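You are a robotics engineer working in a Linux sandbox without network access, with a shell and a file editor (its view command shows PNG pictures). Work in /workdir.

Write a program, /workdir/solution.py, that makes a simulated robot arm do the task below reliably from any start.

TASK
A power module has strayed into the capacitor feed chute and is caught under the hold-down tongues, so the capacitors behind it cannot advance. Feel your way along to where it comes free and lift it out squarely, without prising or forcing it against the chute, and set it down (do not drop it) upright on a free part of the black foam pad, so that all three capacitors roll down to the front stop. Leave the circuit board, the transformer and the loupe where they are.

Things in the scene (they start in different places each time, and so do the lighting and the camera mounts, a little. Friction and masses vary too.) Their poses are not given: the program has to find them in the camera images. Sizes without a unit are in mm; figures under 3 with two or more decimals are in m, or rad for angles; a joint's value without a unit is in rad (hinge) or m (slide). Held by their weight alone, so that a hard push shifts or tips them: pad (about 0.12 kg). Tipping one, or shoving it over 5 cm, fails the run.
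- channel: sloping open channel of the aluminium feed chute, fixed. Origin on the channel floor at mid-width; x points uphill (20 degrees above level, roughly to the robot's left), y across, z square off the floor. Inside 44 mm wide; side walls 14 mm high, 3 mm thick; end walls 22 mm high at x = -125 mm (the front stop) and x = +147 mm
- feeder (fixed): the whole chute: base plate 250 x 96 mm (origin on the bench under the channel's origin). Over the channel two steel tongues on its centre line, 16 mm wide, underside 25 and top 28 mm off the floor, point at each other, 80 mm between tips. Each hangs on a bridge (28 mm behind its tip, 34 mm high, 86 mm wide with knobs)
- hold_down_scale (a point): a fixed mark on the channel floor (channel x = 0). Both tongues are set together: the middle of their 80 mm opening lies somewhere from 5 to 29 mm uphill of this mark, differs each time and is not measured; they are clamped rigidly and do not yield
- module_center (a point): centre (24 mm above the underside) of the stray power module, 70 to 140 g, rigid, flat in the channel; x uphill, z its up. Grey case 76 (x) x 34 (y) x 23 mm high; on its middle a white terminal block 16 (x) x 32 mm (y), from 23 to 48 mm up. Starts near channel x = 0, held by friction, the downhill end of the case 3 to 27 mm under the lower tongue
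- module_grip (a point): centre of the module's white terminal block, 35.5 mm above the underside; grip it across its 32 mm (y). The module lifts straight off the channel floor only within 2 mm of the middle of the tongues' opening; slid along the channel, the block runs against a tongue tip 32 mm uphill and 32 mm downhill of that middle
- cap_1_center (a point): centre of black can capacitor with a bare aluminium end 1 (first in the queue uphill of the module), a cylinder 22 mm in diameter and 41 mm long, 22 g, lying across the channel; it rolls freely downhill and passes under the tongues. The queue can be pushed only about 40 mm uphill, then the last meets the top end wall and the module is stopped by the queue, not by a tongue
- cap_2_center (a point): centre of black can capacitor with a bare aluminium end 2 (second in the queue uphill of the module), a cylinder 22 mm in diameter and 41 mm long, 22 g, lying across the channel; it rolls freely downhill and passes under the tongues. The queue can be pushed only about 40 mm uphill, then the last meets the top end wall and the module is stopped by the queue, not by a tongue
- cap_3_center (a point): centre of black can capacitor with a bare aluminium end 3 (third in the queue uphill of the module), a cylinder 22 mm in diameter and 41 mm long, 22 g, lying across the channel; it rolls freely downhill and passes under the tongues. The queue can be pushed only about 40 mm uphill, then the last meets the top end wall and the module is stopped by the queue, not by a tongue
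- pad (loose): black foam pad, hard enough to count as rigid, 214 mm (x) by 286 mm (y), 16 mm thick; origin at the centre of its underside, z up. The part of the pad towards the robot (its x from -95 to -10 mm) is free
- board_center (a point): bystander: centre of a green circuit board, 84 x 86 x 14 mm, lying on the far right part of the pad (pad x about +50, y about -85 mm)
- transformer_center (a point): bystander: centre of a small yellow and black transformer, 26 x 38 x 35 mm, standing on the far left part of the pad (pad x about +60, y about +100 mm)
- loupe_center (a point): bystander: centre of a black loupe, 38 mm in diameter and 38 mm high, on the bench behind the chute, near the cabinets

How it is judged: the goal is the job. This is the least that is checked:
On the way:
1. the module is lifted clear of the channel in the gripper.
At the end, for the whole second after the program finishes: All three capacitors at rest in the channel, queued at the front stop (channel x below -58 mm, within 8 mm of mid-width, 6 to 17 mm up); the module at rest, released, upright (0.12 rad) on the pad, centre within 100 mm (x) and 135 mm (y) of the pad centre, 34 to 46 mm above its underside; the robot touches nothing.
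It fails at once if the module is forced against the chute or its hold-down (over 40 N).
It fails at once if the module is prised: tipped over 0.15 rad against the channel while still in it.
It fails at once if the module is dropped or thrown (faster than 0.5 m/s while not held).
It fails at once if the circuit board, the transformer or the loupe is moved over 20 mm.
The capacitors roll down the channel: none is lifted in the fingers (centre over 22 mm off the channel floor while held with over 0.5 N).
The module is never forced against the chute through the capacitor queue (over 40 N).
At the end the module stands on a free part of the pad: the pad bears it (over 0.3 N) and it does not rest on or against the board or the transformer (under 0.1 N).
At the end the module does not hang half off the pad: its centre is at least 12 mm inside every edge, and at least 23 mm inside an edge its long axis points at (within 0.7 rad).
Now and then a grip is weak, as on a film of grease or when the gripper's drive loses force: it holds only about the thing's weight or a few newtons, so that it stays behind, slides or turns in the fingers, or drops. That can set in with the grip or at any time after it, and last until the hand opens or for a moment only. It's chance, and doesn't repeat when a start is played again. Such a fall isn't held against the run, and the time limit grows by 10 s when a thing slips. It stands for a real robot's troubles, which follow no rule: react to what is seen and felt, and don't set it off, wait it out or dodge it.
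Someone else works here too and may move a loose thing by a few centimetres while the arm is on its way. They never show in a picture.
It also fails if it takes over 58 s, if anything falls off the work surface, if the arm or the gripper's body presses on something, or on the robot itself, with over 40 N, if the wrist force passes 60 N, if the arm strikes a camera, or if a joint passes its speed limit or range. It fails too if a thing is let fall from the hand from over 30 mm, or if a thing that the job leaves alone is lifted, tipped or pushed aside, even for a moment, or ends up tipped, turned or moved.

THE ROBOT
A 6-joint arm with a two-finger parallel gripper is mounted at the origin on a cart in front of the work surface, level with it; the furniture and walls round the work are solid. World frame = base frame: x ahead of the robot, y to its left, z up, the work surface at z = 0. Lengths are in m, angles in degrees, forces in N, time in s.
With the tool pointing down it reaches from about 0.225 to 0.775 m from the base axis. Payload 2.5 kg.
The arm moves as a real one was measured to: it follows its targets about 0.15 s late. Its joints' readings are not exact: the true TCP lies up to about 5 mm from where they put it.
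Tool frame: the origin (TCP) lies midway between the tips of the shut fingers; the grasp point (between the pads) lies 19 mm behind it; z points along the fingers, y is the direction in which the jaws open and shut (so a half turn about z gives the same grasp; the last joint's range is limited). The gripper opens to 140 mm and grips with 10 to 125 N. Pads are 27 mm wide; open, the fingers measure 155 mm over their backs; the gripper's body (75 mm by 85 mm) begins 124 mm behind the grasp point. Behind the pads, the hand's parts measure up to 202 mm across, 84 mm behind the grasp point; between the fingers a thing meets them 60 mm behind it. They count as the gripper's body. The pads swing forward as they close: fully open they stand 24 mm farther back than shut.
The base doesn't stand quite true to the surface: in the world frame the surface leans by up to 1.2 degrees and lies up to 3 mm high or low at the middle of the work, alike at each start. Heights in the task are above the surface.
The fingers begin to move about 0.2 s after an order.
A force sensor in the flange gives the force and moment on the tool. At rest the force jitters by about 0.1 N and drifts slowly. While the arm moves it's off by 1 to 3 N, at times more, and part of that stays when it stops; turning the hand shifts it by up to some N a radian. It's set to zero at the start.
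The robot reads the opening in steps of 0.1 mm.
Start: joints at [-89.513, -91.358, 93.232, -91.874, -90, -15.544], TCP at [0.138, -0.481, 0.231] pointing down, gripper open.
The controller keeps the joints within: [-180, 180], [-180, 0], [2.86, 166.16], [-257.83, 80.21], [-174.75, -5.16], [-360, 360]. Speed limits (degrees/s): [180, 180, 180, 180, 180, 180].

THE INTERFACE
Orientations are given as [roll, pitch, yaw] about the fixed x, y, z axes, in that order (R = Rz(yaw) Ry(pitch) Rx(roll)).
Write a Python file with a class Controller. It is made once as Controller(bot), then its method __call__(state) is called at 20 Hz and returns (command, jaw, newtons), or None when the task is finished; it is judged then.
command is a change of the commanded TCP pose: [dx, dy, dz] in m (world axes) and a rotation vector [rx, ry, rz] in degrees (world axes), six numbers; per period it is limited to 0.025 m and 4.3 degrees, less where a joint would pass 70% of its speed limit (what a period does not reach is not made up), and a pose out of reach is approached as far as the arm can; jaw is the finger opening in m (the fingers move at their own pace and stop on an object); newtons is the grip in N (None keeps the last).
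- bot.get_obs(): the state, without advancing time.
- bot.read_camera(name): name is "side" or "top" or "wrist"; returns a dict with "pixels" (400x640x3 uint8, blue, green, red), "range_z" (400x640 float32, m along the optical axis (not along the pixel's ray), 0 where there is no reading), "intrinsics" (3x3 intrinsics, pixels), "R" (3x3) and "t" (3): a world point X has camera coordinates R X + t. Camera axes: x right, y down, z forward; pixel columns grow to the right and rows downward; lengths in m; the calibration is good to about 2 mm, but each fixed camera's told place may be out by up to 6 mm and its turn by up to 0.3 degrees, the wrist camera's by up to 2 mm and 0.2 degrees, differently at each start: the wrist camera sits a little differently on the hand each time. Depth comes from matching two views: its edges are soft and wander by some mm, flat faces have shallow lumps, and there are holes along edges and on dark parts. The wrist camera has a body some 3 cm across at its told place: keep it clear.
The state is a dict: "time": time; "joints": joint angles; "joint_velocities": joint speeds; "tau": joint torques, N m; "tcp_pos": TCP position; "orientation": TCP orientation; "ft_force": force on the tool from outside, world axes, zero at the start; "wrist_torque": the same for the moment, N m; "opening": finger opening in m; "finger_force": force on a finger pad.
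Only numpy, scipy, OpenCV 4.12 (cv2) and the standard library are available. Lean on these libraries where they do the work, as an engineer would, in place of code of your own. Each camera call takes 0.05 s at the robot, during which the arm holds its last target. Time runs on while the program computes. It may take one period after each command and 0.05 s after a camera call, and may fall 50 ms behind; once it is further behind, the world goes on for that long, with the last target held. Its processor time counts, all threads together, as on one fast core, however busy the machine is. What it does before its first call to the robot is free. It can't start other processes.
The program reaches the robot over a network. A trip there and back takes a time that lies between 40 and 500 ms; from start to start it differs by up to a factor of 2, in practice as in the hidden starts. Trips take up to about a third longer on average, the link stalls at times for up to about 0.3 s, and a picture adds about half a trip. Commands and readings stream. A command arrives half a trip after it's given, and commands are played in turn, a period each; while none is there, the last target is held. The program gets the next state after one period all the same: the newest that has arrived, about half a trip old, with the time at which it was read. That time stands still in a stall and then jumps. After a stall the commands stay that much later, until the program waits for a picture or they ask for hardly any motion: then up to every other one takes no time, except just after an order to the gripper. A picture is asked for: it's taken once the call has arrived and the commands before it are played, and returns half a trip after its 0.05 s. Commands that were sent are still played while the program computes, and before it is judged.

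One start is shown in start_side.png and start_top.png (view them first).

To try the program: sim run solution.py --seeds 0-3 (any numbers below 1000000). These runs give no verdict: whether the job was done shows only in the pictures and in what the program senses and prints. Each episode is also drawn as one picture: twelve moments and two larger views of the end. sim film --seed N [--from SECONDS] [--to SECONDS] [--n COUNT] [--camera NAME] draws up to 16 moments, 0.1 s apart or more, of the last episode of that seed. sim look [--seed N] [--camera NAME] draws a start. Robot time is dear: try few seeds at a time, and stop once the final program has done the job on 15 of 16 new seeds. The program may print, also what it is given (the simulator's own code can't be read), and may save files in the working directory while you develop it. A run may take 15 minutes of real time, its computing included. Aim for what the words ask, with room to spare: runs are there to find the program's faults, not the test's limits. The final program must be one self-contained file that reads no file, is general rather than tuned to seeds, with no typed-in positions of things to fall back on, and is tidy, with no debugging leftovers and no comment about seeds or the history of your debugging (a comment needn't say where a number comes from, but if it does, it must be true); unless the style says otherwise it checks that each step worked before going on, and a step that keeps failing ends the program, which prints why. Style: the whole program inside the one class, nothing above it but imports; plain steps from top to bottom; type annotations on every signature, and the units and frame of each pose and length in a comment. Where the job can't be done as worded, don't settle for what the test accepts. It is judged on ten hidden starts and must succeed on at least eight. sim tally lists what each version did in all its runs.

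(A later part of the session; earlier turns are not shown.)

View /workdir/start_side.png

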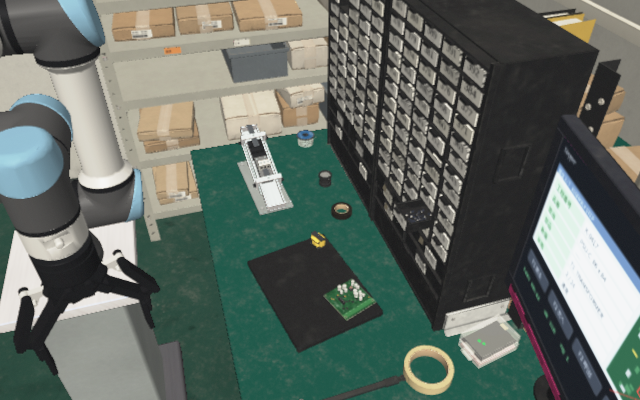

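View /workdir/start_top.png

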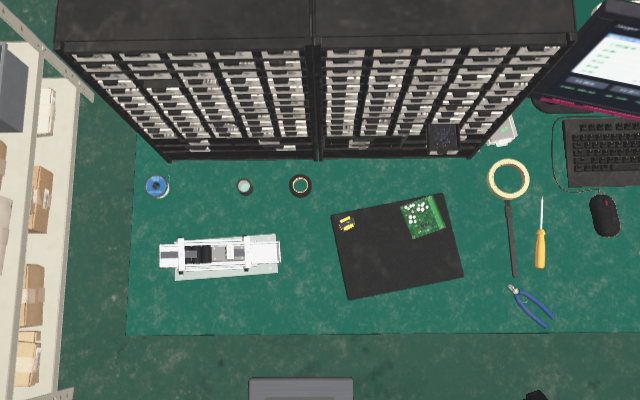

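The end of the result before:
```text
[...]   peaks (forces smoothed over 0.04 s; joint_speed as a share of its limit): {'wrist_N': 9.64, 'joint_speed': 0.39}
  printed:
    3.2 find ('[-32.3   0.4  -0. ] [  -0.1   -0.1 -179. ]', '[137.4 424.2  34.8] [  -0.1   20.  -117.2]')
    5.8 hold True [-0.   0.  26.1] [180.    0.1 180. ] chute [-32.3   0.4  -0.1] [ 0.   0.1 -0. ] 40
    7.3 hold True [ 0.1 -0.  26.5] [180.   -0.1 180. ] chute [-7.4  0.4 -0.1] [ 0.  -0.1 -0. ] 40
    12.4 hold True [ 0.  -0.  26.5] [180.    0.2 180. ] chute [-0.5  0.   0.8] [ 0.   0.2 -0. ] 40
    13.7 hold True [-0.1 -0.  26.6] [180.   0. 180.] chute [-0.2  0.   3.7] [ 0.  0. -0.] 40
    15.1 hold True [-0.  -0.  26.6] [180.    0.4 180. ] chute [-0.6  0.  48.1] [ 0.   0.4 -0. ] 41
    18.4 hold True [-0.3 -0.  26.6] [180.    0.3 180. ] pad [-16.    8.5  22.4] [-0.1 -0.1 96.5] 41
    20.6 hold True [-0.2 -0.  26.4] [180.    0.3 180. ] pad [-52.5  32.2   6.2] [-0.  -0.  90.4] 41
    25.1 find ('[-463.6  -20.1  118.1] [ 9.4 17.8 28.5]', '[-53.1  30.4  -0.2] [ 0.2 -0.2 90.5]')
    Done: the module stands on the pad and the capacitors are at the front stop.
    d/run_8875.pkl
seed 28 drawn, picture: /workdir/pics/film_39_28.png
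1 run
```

```bash
cd /workdir; sed -n 1,330p solution.py
```

```bash
cd /workdir; sim run solution.py --seeds 100-107
```

```text
from collections.abc import Generator, Sequence
from itertools import product
from typing import Any

import cv2
import numpy as np
from scipy.interpolate import make_interp_spline
from scipy.optimize import least_squares
from scipy.spatial import cKDTree
from scipy.spatial.transform import Rotation, Slerp


class Controller:
    """Frees the power module from the feed chute and stands it on the foam pad.

    Lengths are in m, angles in rad, forces in N and times in s. A pose is a 4x4 matrix; poses and
    points are in the world frame unless a comment names one of these:
      chute:  on the channel floor under the middle of the tongues' opening; x uphill, z off the floor
      module: at the centre of its underside; x along the case, z through the terminal block
      pad:    at the centre of its top face; x away from the robot, z up
      bench:  on the work surface; z up
      tool:   at the TCP; z along the fingers, y along the jaws, the wrist camera towards +x
    Steps that take time are generators that yield one command per control period.
    """

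    Step = Generator[np.ndarray, None, Any]
    Cloud = tuple[np.ndarray, np.ndarray]  # world points (m) and their blue, green, red

    class Setback(Exception):
        """A step did not work; the job can be taken up again from a fresh look."""

    PERIOD = 0.05  # s
    REACH = 0.75  # m from the base axis, within which things are looked for
    ROUNDS = 9  # of looking and acting, before giving up

    # Shapes, as boxes: centre x, y, z and half sizes x, y, z, in m, each in its own frame.
    MODULE = np.array([[0, 0, 11.5, 38, 17, 11.5],  # case
                       [0, 0, 35.5, 8, 16, 12.5]]) / 1000  # terminal block
    CHUTE = np.array([[0, 0, -2, 160, 25, 2],  # floor
                      [0, -23.5, 7, 160, 1.5, 7], [0, 23.5, 7, 160, 1.5, 7],  # side walls
                      [-61, 0, 26.5, 21, 8, 1.5], [78, 0, 26.5, 38, 8, 1.5],  # tongues
                      [-75, 0, 31, 7, 35, 3], [75, 0, 31, 7, 35, 3]]) / 1000  # bridges
    CHUTE_FITTINGS = np.array([[0, 0, -50, 175, 50, 66],  # all that is no higher than the side walls
                               [-75, 0, 18, 8, 45, 18], [75, 0, 18, 8, 45, 18]]) / 1000  # bridges, knobs
    SLOPE = np.radians(20)  # rad, of the channel
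    TONGUE_STOP = 0.032  # m, along chute x, from the free place to where the block meets a tongue
    PAD_HALF = np.array([0.107, 0.143])  # m, pad x and y
    PAD_THICKNESS = 0.016  # m
    SPOT = (-0.052, 0.030, 0.0)  # m, pad frame: on the free strip, between board and transformer

    GRIP_FORCE = 40.0  # N
    GRIP_HEIGHT = 0.026  # m, module z of the TCP: the fingertips stay just above the case
    JAW_WIDE = 0.140  # m, keeps the fingers out of the middle of the wrist picture
    JAW_ROOM = 0.028  # m, by which the jaws open wider than what they close on or let go of
    FLOAT = 0.0008  # m, chute z of the module while it is slid: clear of floor and tongues
    CLEAR = 0.048  # m, chute z at which the module passes over the bridges
    HOVER = 0.020  # m, pad z at which the module arrives
    BUMP = 12.0  # N, a change of force that stops a free move

    def __init__(self, bot: Any) -> None:
        cv2.setNumThreads(1)
        self.bot = bot
        self.state = bot.get_obs()
        self.target = self.tcp()  # commanded TCP pose
        self.jaw = self.JAW_WIDE  # m, commanded opening
        self.chute, self.pad, self.bench = np.eye(4), np.eye(4), np.eye(4)  # poses, set once seen
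        self.hold = np.eye(4)  # TCP pose in the module frame
        self.width = 0.0  # m, of the module between the jaws
        self.gripping = False  # the jaws should be on the module
        self.aloft = False  # the module is lifted, so the jaws must stay shut on it
        self.last_held = np.zeros(3)  # m, where the TCP last was with the module
        self.unloaded = np.zeros(3)  # N, the wrist force just before the jaws closed
        self.eye = np.zeros(3)  # m, where the wrist camera took its last picture
        self.steps = self.job()

    def __call__(self, state: dict) -> tuple[np.ndarray, float, float] | None:
        self.state = state
        try:
            return next(self.steps), self.jaw, self.GRIP_FORCE
        except StopIteration:
            print("Done: the module stands on the pad and the capacitors are at the front stop.")
        except (RuntimeError, self.Setback) as reason:
            print(f"Stopped: {reason}.")
        return None

    # ------------------------------------------------------------------ the job

    def job(self) -> Step:
        module = yield from self.survey()
        for _ in range(self.ROUNDS):
            try:
                if not self.aloft:
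                    if module is None:
                        module = yield from self.search()
                    if self.is_placed(module):
                        break
                    yield from self.grip(module)
                    yield from self.take_out()
                yield from self.carry()
                yield from self.set_down()
            except self.Setback as reason:
                print(f"At {self.state['time']:.1f} s {reason}; trying again.")
                yield from self.back_off()
            module = None
        else:
            raise RuntimeError(f"the module is still not in place after {self.ROUNDS} rounds")
        yield from self.check_capacitors()

    def survey(self) -> Step:
        """Finds chute and pad from above, then measures the chute close up. Gives the module's pose, if seen."""
        top = self.cloud(self.bot.read_camera("top"))
        self.bench = self.fit_bench(top)
        self.chute = self.rough_chute(top)
        self.pad = self.rough_pad(top)
        self.pad = self.fit_pad(top)
        yield from self.move([self.over_chute()], speed=0.3, guard=2 * self.BUMP)
        cloud = yield from self.look()
        self.chute = self.fit_chute(cloud)
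        self.pad[2, 3] += self.PAD_THICKNESS - self.into(self.bench, self.pad[:3, 3])[2]
        self.last_held = self.chute[:3, 3]
        return self.find_module(cloud)

    def search(self) -> Step:
        """Looks for the module where the hand last had it, then along its way. Gives its pose."""
        self.jaw = self.JAW_WIDE
        chute, spot = self.chute[:3, 3], (self.pad @ self.pose(self.SPOT))[:3, 3]
        views = [self.over_bench(place) for place in (self.last_held, (chute + spot) / 2, spot, chute)]
        if np.linalg.norm(self.into(self.chute, self.last_held)[:2]) < 0.07:
            views.insert(0, self.over_chute())
        for view in views:
            yield from self.rise_to(view)
            cloud = yield from self.look()
            self.pad = self.fit_pad(cloud)
            module = self.find_module(cloud)
            if module is not None:
                return module
        raise RuntimeError("the module is nowhere to be seen")

    def grip(self, module: np.ndarray) -> Step:
        """Closes the jaws on the module and checks that it sits in them as planned."""
        on_chute = np.linalg.inv(self.chute) @ module
        if self.is_seated(on_chute):
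            module = self.chute @ self.pose([*on_chute[:2, 3], 0])  # square with the channel
        self.hold, self.width = self.choose_hold(module)
        goal = module @ self.hold  # TCP pose
        if goal[0, 2] < -0.3:
            raise RuntimeError("to take the module as it lies, the wrist would have to lean into the cabinets")
        self.jaw = self.width + self.JAW_ROOM
        self.last_held = goal[:3, 3]
        yield from self.move([goal @ self.pose([0, 0, -0.045])])  # m, tool frame: stand off first
        yield from self.move([goal], speed=0.06)
        yield from self.settle()
        self.unloaded = self.state["ft_force"]
        self.jaw = 0.0
        for _ in range(30):
            yield np.zeros(6)
            if self.state["finger_force"] > 0.8 * self.GRIP_FORCE:
                break
        self.gripping = True
        yield from self.wait(0.1)
        yield from self.check_grip(0.005)

    def take_out(self) -> Step:
        """Brings the module clear of the tongues if it is among them, and lifts it."""
        module = self.held_in(self.chute)
        if self.is_seated(module):
            yield from self.feel_for_opening()
        elif abs(module[0, 3]) < 0.05 and abs(module[1, 3]) < 0.02:  # m, chute frame: in the opening
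            yield from self.unhook()
        start = self.target
        # The frame along whose z it is lifted, and how high (m).
        frame, height = (self.chute, self.CLEAR) if self.near_chute() else (self.pad, 2 * self.HOVER)
        up = frame[:3, 2]
        preload = max((self.state["ft_force"] - self.unloaded) @ up, 0)  # N: closing pads press the module down
        try:
            if (yield from self.creep(up, 0.003, lead=0.001, touch=preload + 6.0)):
                raise self.Setback("the module caught on something as it was lifted")
            yield from self.check_grip(0.002)
            self.aloft = True
            rise = max(height - self.held_corners(frame)[:, 2].min(), 0.005)  # m
            yield from self.move([self.shifted(self.target, rise * up)], speed=0.06)
            yield from self.settle()
        except self.Setback:
            self.gripping = self.aloft = False
            if self.jaws_full():
                yield from self.move([start], speed=0.03)
            raise

    def feel_for_opening(self) -> Step:
        """Slides the module down to the lower tongue's tip and from there to the middle of the opening."""
        uphill = self.chute[:3, 0]
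        x, y, z = self.held_in(self.chute)[:3, 3]  # m, chute frame
        gap = x + self.TONGUE_STOP  # m, from the block to the tip, as seen
        run = max(gap - 0.008, 0)  # m, covered before it starts to feel
        floating = self.shifted(self.target, self.chute[:3, :3] @ [-run, -y, self.FLOAT - z])
        yield from self.move([floating], speed=0.03)
        yield from self.settle()
        if not (yield from self.creep(-uphill, max(gap - run, 0) + 0.003, lead=0.0013, touch=3.5)):
            raise self.Setback("the tongue's tip was not felt")
        yield from self.move([self.shifted(self.target, self.TONGUE_STOP * uphill)], speed=0.03, guard=2 * self.BUMP)
        # Touch is finer than the camera, but counts only within 1 mm of it: a capacitor may have been felt.
        middle = np.clip(self.held_in(self.chute)[0, 3], -0.001, 0.001)  # m, chute x
        for _ in range(3):
            yield from self.check_grip(0.002)
            off_middle = self.held_in(self.chute)[0, 3] - middle  # m, chute x
            if abs(off_middle) < 0.0007:
                return
            yield from self.move([self.shifted(self.target, -off_middle * uphill)], speed=0.02)
        raise self.Setback("the module would not stay in the middle of the opening")

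    def unhook(self) -> Step:
        """Draws a module that has fallen askew into the channel out from under the tongues."""
        corners = self.held_corners(self.chute)
        low = corners[corners[:, 2] < 0.026, 0]  # m, chute x of the corners lower than the tongues
        if len(low):
            shift = max(-0.038 - low.min(), 0) + min(0.038 - low.max(), 0)  # m, to 2 mm inside the tips
            yield from self.creep(np.copysign(1, shift) * self.chute[:3, 0], abs(shift), lead=0.002, touch=8.0)

    def carry(self) -> Step:
        """Takes the module, low over the chute and the bench, to just above its spot on the pad."""
        self.update_hold((yield from self.look()))
        hover = self.over_spot(self.HOVER)
        if self.near_chute():
            corners = self.held_corners(self.chute)
            rise = max(self.CLEAR - corners[:, 2].min(), 0)  # m, chute z
            run = max(corners[:, 0].max() + 0.095, 0)  # m downhill, until its tail is past the lower bridge
            way = [self.shifted(self.target, self.chute[:3, :3] @ [-along, 0, rise]) for along in (0, run)]
        else:
            way = [self.over_spot(2 * self.HOVER)]
        yield from self.move([*way, hover], speed=0.18)

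    def set_down(self) -> Step:
        """Lowers the module onto the pad as it now lies, and lets go once the pad bears it."""
        for _ in range(4):
            cloud = yield from self.look()
            self.pad = self.fit_pad(cloud)
            self.update_hold(cloud)
            module = self.held_in(self.pad)
            gap = self.held_corners(self.pad)[:, 2].min()  # m, pad z
            if gap < 0.001:
                break
            tilt = np.arccos(min(np.abs(module[2, :3]).max(), 1))  # rad, of its lowest face
            astray = tilt > 0.03 or np.linalg.norm(module[:2, 3] - self.SPOT[:2]) > 0.02  # rad; m, pad frame
            if gap > 0.009 or astray:
                yield from self.move([self.over_spot(max(gap, 0.006)), self.over_spot(0.006)], speed=0.04)
            elif (yield from self.creep(-self.pad[:3, 2], gap + 0.002, lead=0.0009, touch=2.5)):
                break
        else:
            raise self.Setback("the pad was not felt under the module")
        yield from self.let_go()

    def let_go(self) -> Step:
        """Opens the jaws and draws them back."""
        self.gripping = self.aloft = False
        self.jaw = self.width + self.JAW_ROOM
        for _ in range(40):
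            yield np.zeros(6)
            if self.state["opening"] > self.jaw - 0.005:
                yield from self.move([self.target @ self.pose([0, 0, -0.05])])  # m, tool frame
                return
        raise RuntimeError("the jaws do not open")

    def back_off(self) -> Step:
        """After a setback: keeps a lifted module and raises it a little, otherwise frees the hand."""
        if self.aloft and self.jaws_full():
            yield from self.move([self.shifted(self.target, [0, 0, 0.015])], speed=0.05, guard=2 * self.BUMP)
        else:
            yield from self.let_go()

    def check_capacitors(self) -> Step:
        """Checks that the capacitors fill the channel's lower end and that the rest is empty."""
        yield from self.rise_to(self.over_chute())
        for _ in range(3):
            points, _ = yield from self.look()
            x, y, z = self.into(self.chute, points).T  # m, chute frame
            lanes = (np.abs(np.abs(y) - 0.014) < 0.003) & (np.abs(z - 0.01) < 0.014)  # beside the tongues
            queue, rest = lanes & (np.abs(x + 0.108) < 0.02), lanes & (np.abs(x) < 0.055)
            filled = z > 0.008
            if queue.any() and rest.any() and filled[queue].mean() > 0.9 and filled[rest].mean() < 0.08:
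                return
            yield from self.wait(0.4)
        raise RuntimeError("the module is on the pad, but the capacitors are not all at the front stop")

    # ------------------------------------------------------------------ holding the module

    def choose_hold(self, module: np.ndarray) -> tuple[np.ndarray, float]:
        """The TCP pose in the module frame, and the width (m) between the jaws there.

        An upright module is taken by its block. One that has fallen on its side is taken by the ends
        of its case: from above to lay it on the pad, and there at 45 degrees to stand it up.
        """
        up = module[2, :3]  # the world's z in the module frame
        if up[2] > 0.65:
            hold, width = self.pointing_down(self.GRIP_HEIGHT), 0.032
        elif abs(up[1]) > 0.75:
            on_pad = np.linalg.inv(self.pad) @ module
            laid_out = np.linalg.norm(on_pad[:2, 3] - self.SPOT[:2]) < 0.025 and abs(on_pad[1, 2]) > 0.9
            lean = -np.sign(up[1]) * (np.pi / 4 if laid_out else np.pi / 2)  # rad, about module x
            hold = self.pose([0, 0, 0.016 if laid_out else 0.012], [lean, 0, 0])  # m, module frame: in the case
            hold, width = hold @ self.pose([0, 0, 0], [0, 0, np.pi / 2]) @ self.pointing_down(-0.007), 0.076
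        else:
            raise RuntimeError("the module has fallen in a way that the hand cannot set right")
        return self.least_turn([hold, hold @ self.pose([0, 0, 0], [0, 0, np.pi])], module, np.eye(4)), width

    def over_spot(self, height: float) -> np.ndarray:
        """The TCP pose that has the module `height` m above its spot on the pad."""
        approach = self.hold[:3, 2]  # the fingers' direction in the module frame
        # How the module is to lie on a level frame (a pose), and that frame's heading (rad, from pad x).
        if approach[2] < -0.4 or self.width < 0.05:  # it can be stood upright
            lie, heading = np.eye(4), np.pi / 2 if self.width < 0.05 else 0.0
        else:
            lie, heading = self.pose([0, 0, 0.017], [-np.sign(approach[1]) * np.pi / 2, 0, 0]), 0.0
        ways = [self.pose(np.add(self.SPOT, [0, 0, height]), [0, 0, heading + turn]) @ lie for turn in (0, np.pi)]
        return self.pad @ self.least_turn(ways, self.pad, self.hold) @ self.hold

    def least_turn(self, options: list[np.ndarray], before: np.ndarray, after: np.ndarray) -> np.ndarray:
        """The option for which the TCP pose `before @ option @ after` is the least turned from the present one."""
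        return max(options, key=lambda option: np.sum((before @ option @ after)[:3, :3] * self.target[:3, :3]))

    def check_grip(self, tolerance: float) -> Step:
        """Checks that the module sits in the fingers within `tolerance` m of where it is thought to."""
        expected = self.hold
        seen = self.update_hold((yield from self.look()))
        change = np.linalg.inv(expected) @ self.hold
        turned = Rotation.from_matrix(change[:3, :3]).magnitude()
        if not seen or np.linalg.norm(change[:3, 3]) > tolerance or turned > tolerance / self.MODULE[0, 3]:
            raise self.Setback("the module has moved in the fingers")

    def jaws_full(self) -> bool:
        return abs(self.state["opening"] - self.width) < 0.006  # m
```

```text
seed 100: ran (24.5 s, 0.23 s of it while the program computed)
  peaks (forces smoothed over 0.04 s; joint_speed as a share of its limit): {'wrist_N': 8.8, 'joint_speed': 0.38}
  printed:
    Done: the module stands on the pad and the capacitors are at the front stop.
seed 101: ran (23.42 s, 0.34 s of it while the program computed)
  peaks (forces smoothed over 0.04 s; joint_speed as a share of its limit): {'wrist_N': 7.75, 'joint_speed': 0.31}
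  printed:
    Done: the module stands on the pad and the capacitors are at the front stop.
seed 102: ran (24.13 s, 0.21 s of it while the program computed)
  peaks (forces smoothed over 0.04 s; joint_speed as a share of its limit): {'wrist_N': 7.99, 'joint_speed': 0.36}
  printed:
    Done: the module stands on the pad and the capacitors are at the front stop.
seed 103: ran (24.77 s, 0.22 s of it while the program computed)
  peaks (forces smoothed over 0.04 s; joint_speed as a share of its limit): {'wrist_N': 8.09, 'joint_speed': 0.3}
  printed:
    Done: the module stands on the pad and the capacitors are at the front stop.
seed 104: ran (23.67 s, 0.38 s of it while the program computed)
  peaks (forces smoothed over 0.04 s; joint_speed as a share of its limit): {'wrist_N': 9.39, 'joint_speed': 0.37}
  printed:
    Done: the module stands on the pad and the capacitors are at the front stop.
seed 105: ran (29.44 s, 0.2 s of it while the program computed)
  peaks (forces smoothed over 0.04 s; joint_speed as a share of its limit): {'wrist_N': 11.53, 'joint_speed': 0.35}
  printed:
    At 6.0 s the grip is weak; trying again.
    Done: the module stands on the pad and the capacitors are at the front stop.
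seed 106: ran (29.21 s, 0.23 s of it while the program computed)
  peaks (forces smoothed over 0.04 s; joint_speed as a share of its limit): {'wrist_N': 9.09, 'joint_speed': 0.32}
  printed:
    At 6.8 s the grip is weak; trying again.
    Done: the module stands on the pad and the capacitors are at the front stop.
seed 107: ran (24.17 s, 0.17 s of it while the program computed)
  peaks (forces smoothed over 0.04 s; joint_speed as a share of its limit): {'wrist_N': 7.43, 'joint_speed': 0.31}
  printed:
    Done: the module stands on the pad and the capacitors are at the front stop.
seed 100 drawn, picture: /workdir/pics/film_47_100.png
seed 101 drawn, picture: /workdir/pics/film_47_101.png
seed 102 drawn, picture: /workdir/pics/film_47_102.png
seed 103 drawn, picture: /workdir/pics/film_47_103.png
seed 104 drawn, picture: /workdir/pics/film_47_104.png
seed 105 drawn, picture: /workdir/pics/film_47_105.png
seed 106 drawn, picture: /workdir/pics/film_47_106.png
seed 107 drawn, picture: /workdir/pics/film_47_107.png
8 run
```

```bash
cd /workdir; sim run solution.py --seeds 108-115 | grep -v drawn; python3 - <<'E'
import cv2,glob,numpy as np
ims=[]
for s in range(100,116):
    a=cv2.imread(sorted(glob.glob('pics/film_*_%d.png'%s))[-1])[675:]
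    im=np.hstack([a[20:240,260:400],a[170:390,690:1070]]).copy();cv2.putText(im,str(s),(145,20),0,.7,(0,255,255),2);ims.append(im)
cv2.imwrite('d/a.png',np.vstack([np.hstack(ims[i:i+4]) for i in range(0,16,4)]))
E
```

View /workdir/d/a.png

```text
seed 108: ran (25.34 s, 0.21 s of it while the program computed)
  peaks (forces smoothed over 0.04 s; joint_speed as a share of its limit): {'wrist_N': 9.45, 'joint_speed': 0.34}
  printed:
    Done: the module stands on the pad and the capacitors are at the front stop.
seed 109: ran (26.79 s, 0.19 s of it while the program computed)
  peaks (forces smoothed over 0.04 s; joint_speed as a share of its limit): {'wrist_N': 7.9, 'joint_speed': 0.36}
  printed:
    Done: the module stands on the pad and the capacitors are at the front stop.
seed 110: ran (32.2 s, 0.23 s of it while the program computed)
  peaks (forces smoothed over 0.04 s; joint_speed as a share of its limit): {'wrist_N': 11.22, 'joint_speed': 0.33}
  printed:
    At 8.2 s the tongue's tip was not felt; trying again.
    Done: the module stands on the pad and the capacitors are at the front stop.
seed 111: ran (30.78 s, 0.19 s of it while the program computed)
  peaks (forces smoothed over 0.04 s; joint_speed as a share of its limit): {'wrist_N': 7.8, 'joint_speed': 0.31}
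  printed:
    At 6.2 s the grip is weak; trying again.
    Done: the module stands on the pad and the capacitors are at the front stop.
seed 112: ran (25.39 s, 0.2 s of it while the program computed)
  peaks (forces smoothed over 0.04 s; joint_speed as a share of its limit): {'wrist_N': 7.89, 'joint_speed': 0.4}
  printed:
    Done: the module stands on the pad and the capacitors are at the front stop.
seed 113: ran (34.26 s, 0.34 s of it while the program computed)
  peaks (forces smoothed over 0.04 s; joint_speed as a share of its limit): {'wrist_N': 10.61, 'joint_speed': 0.32}
  printed:
    At 6.1 s the grip is weak; trying again.
    At 12.1 s the tongue's tip was not felt; trying again.
    Done: the module stands on the pad and the capacitors are at the front stop.
seed 114: ran (23.21 s, 0.26 s of it while the program computed)
  peaks (forces smoothed over 0.04 s; joint_speed as a share of its limit): {'wrist_N': 10.25, 'joint_speed': 0.3}
  printed:
    Done: the module stands on the pad and the capacitors are at the front stop.
seed 115: ran (24.85 s, 0.27 s of it while the program computed)
  peaks (forces smoothed over 0.04 s; joint_speed as a share of its limit): {'wrist_N': 9.99, 'joint_speed': 0.3}
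  printed:
    Done: the module stands on the pad and the capacitors are at the front stop.
8 run
```

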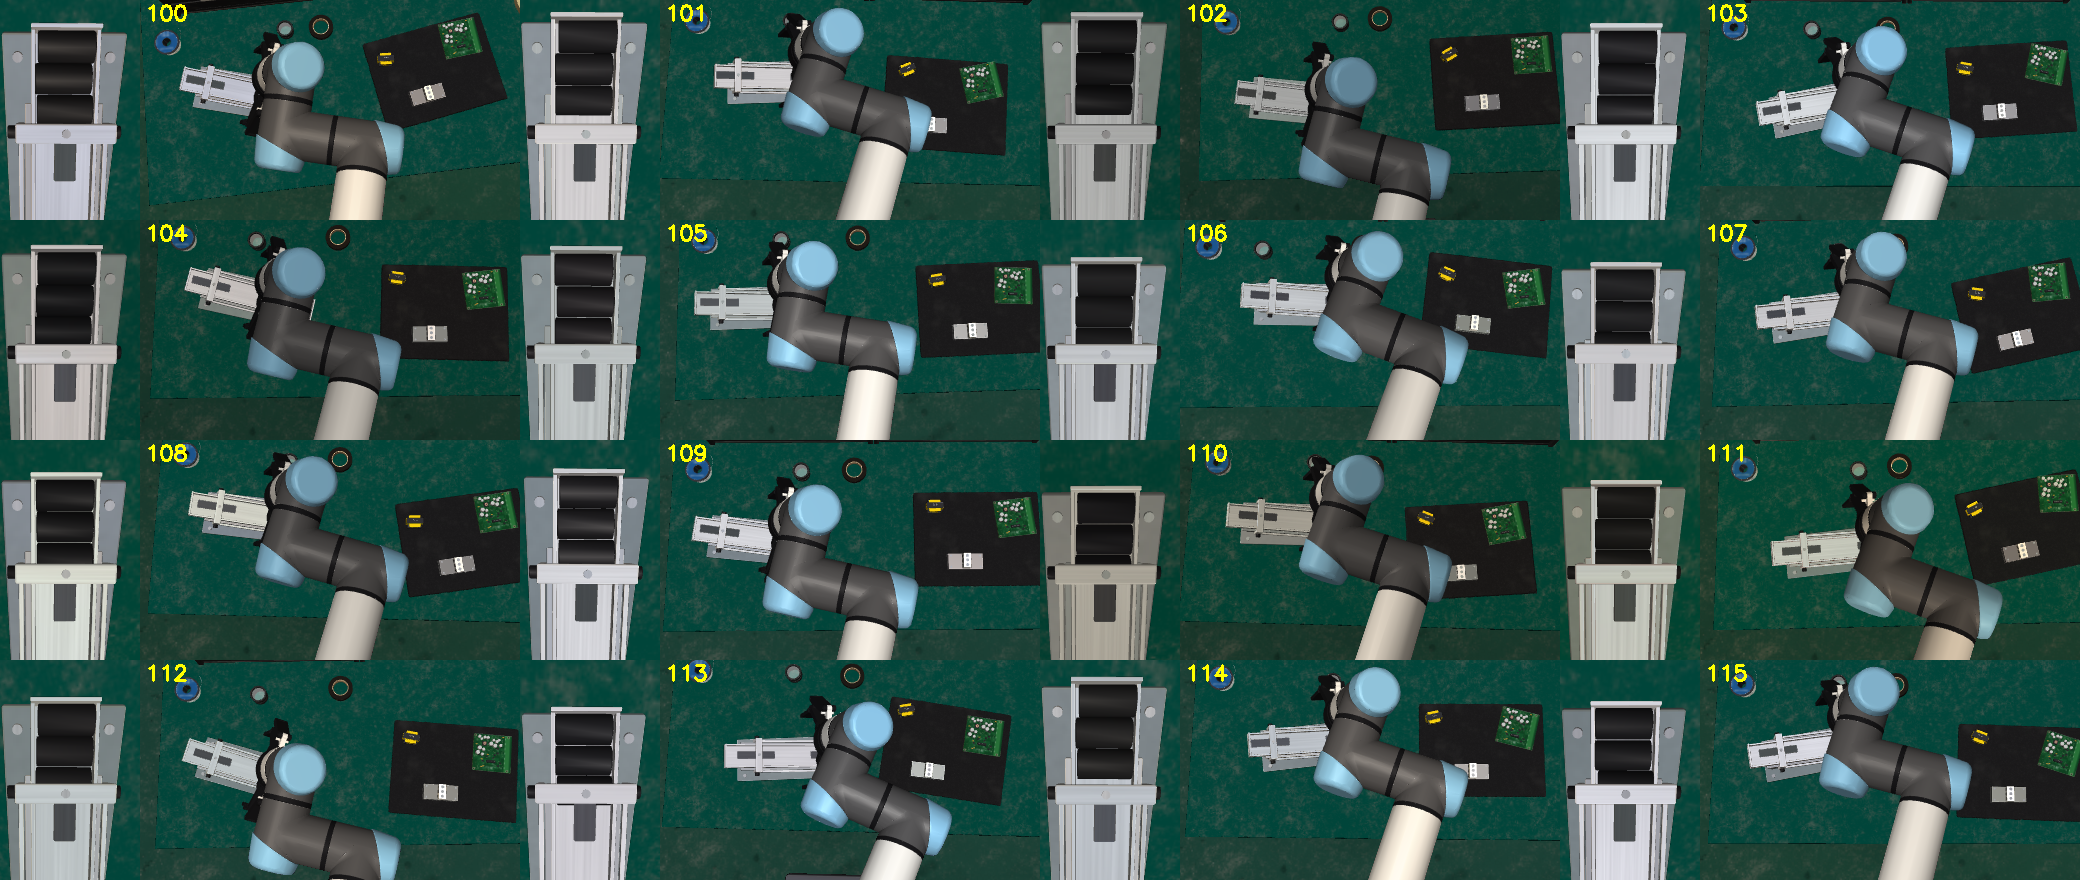

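```bash
cd /workdir; sim film --seed 110 --from 6.2 --to 8.7 --n 6 --camera wrist; sim film --seed 113 --from 10.3 --to 12.6 --n 6 --camera wrist; python3 - <<'E'
import cv2,glob,numpy as np
a=[cv2.imread(sorted(glob.glob('pics/part_*_%d.png'%s))[-1]) for s in (110,113)];print(a[0].shape)
cv2.imwrite('d/a.png',cv2.resize(np.vstack(a),None,fx=1.4,fy=1.4,interpolation=cv2.INTER_CUBIC))
E
sim tally
```

View /workdir/d/a.png

```text
picture: /workdir/pics/part_2_110.png
picture: /workdir/pics/part_3_113.png
(600, 1200, 3)
versions 1-7: 21 runs
version 8, dbg.py: 1 runs, on seeds 18; peak wrist force 8 N, highest fall 12 mm, largest shift of a thing to be left alone 0 mm
version 9, dbg.py: 1 runs, on seeds 17; peak wrist force 7 N, highest fall 14 mm, largest shift of a thing to be left alone 0 mm
version 10, dbg.py: 1 runs, on seeds 19; peak wrist force 6 N, highest fall 4 mm, largest shift of a thing to be left alone 0 mm
version 11, dbg.py: 1 runs, on seeds 19; peak wrist force 7 N, highest fall 4 mm, largest shift of a thing to be left alone 0 mm
version 12, dbg.py: 1 runs, on seeds 19; peak wrist force 7 N, highest fall 4 mm, largest shift of a thing to be left alone 0 mm
version 13, dbg.py: 1 runs, on seeds 19; peak wrist force 7 N, highest fall 25 mm, largest shift of a thing to be left alone 0 mm
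version 14, dbg.py: 1 runs, on seeds 19; peak wrist force 7 N, highest fall 4 mm, largest shift of a thing to be left alone 0 mm
version 15, dbg.py: 1 runs, on seeds 19; peak wrist force 8 N, highest fall 4 mm, largest shift of a thing to be left alone 0 mm
version 16, dbg.py: 1 runs, on seeds 14; peak wrist force 11 N, highest fall 5 mm, largest shift of a thing to be left alone 0 mm
version 17, dbg.py: 8 runs, on seeds 20-27; peak wrist force 10 N, highest fall 6 mm, largest shift of a thing to be left alone 0 mm
version 18, dbg.py: 1 runs, on seeds 28; peak wrist force 10 N, highest fall 4 mm, largest shift of a thing to be left alone 0 mm
version 19, solution.py as it stands: 16 runs, on seeds 100-115; peak wrist force 12 N, highest fall 5 mm, largest shift of a thing to be left alone 0 mm
```

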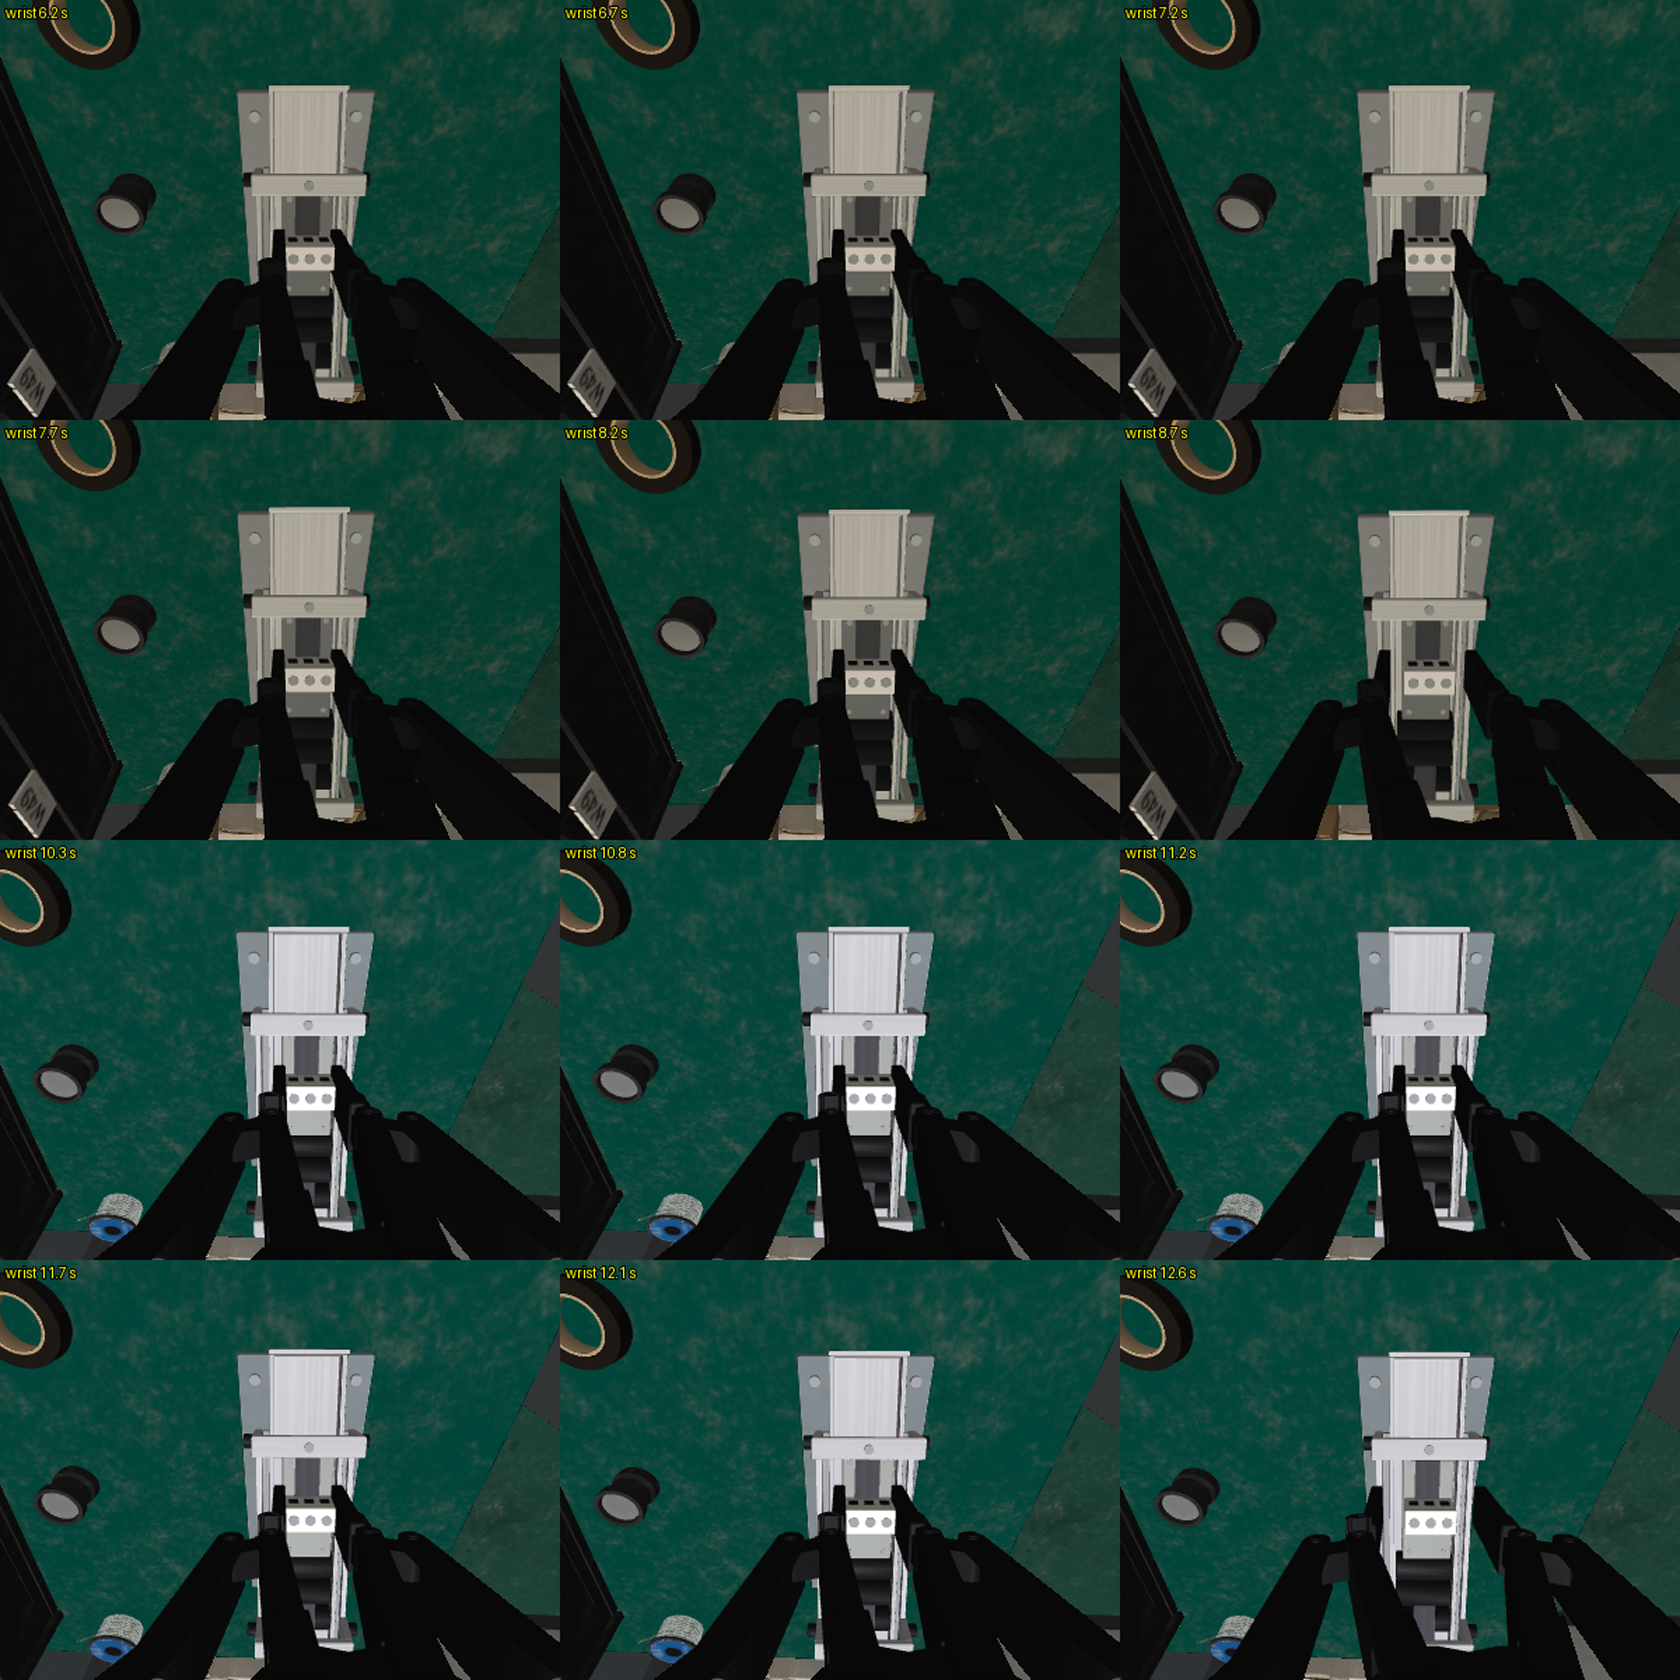

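```bash
cd /workdir; mkdir -p dev && mv d dbg.py inj*.txt wrap.txt t?.py v*.py lg.py probe*.py dev/; rm -rf __pycache__; ls; sim tally | tail -1
```

```text
dev
pics
solution.py
start_side.png
start_top.png
version 19, solution.py as it stands: 16 runs, on seeds 100-115; peak wrist force 12 N, highest fall 5 mm, largest shift of a thing to be left alone 0 mm
```

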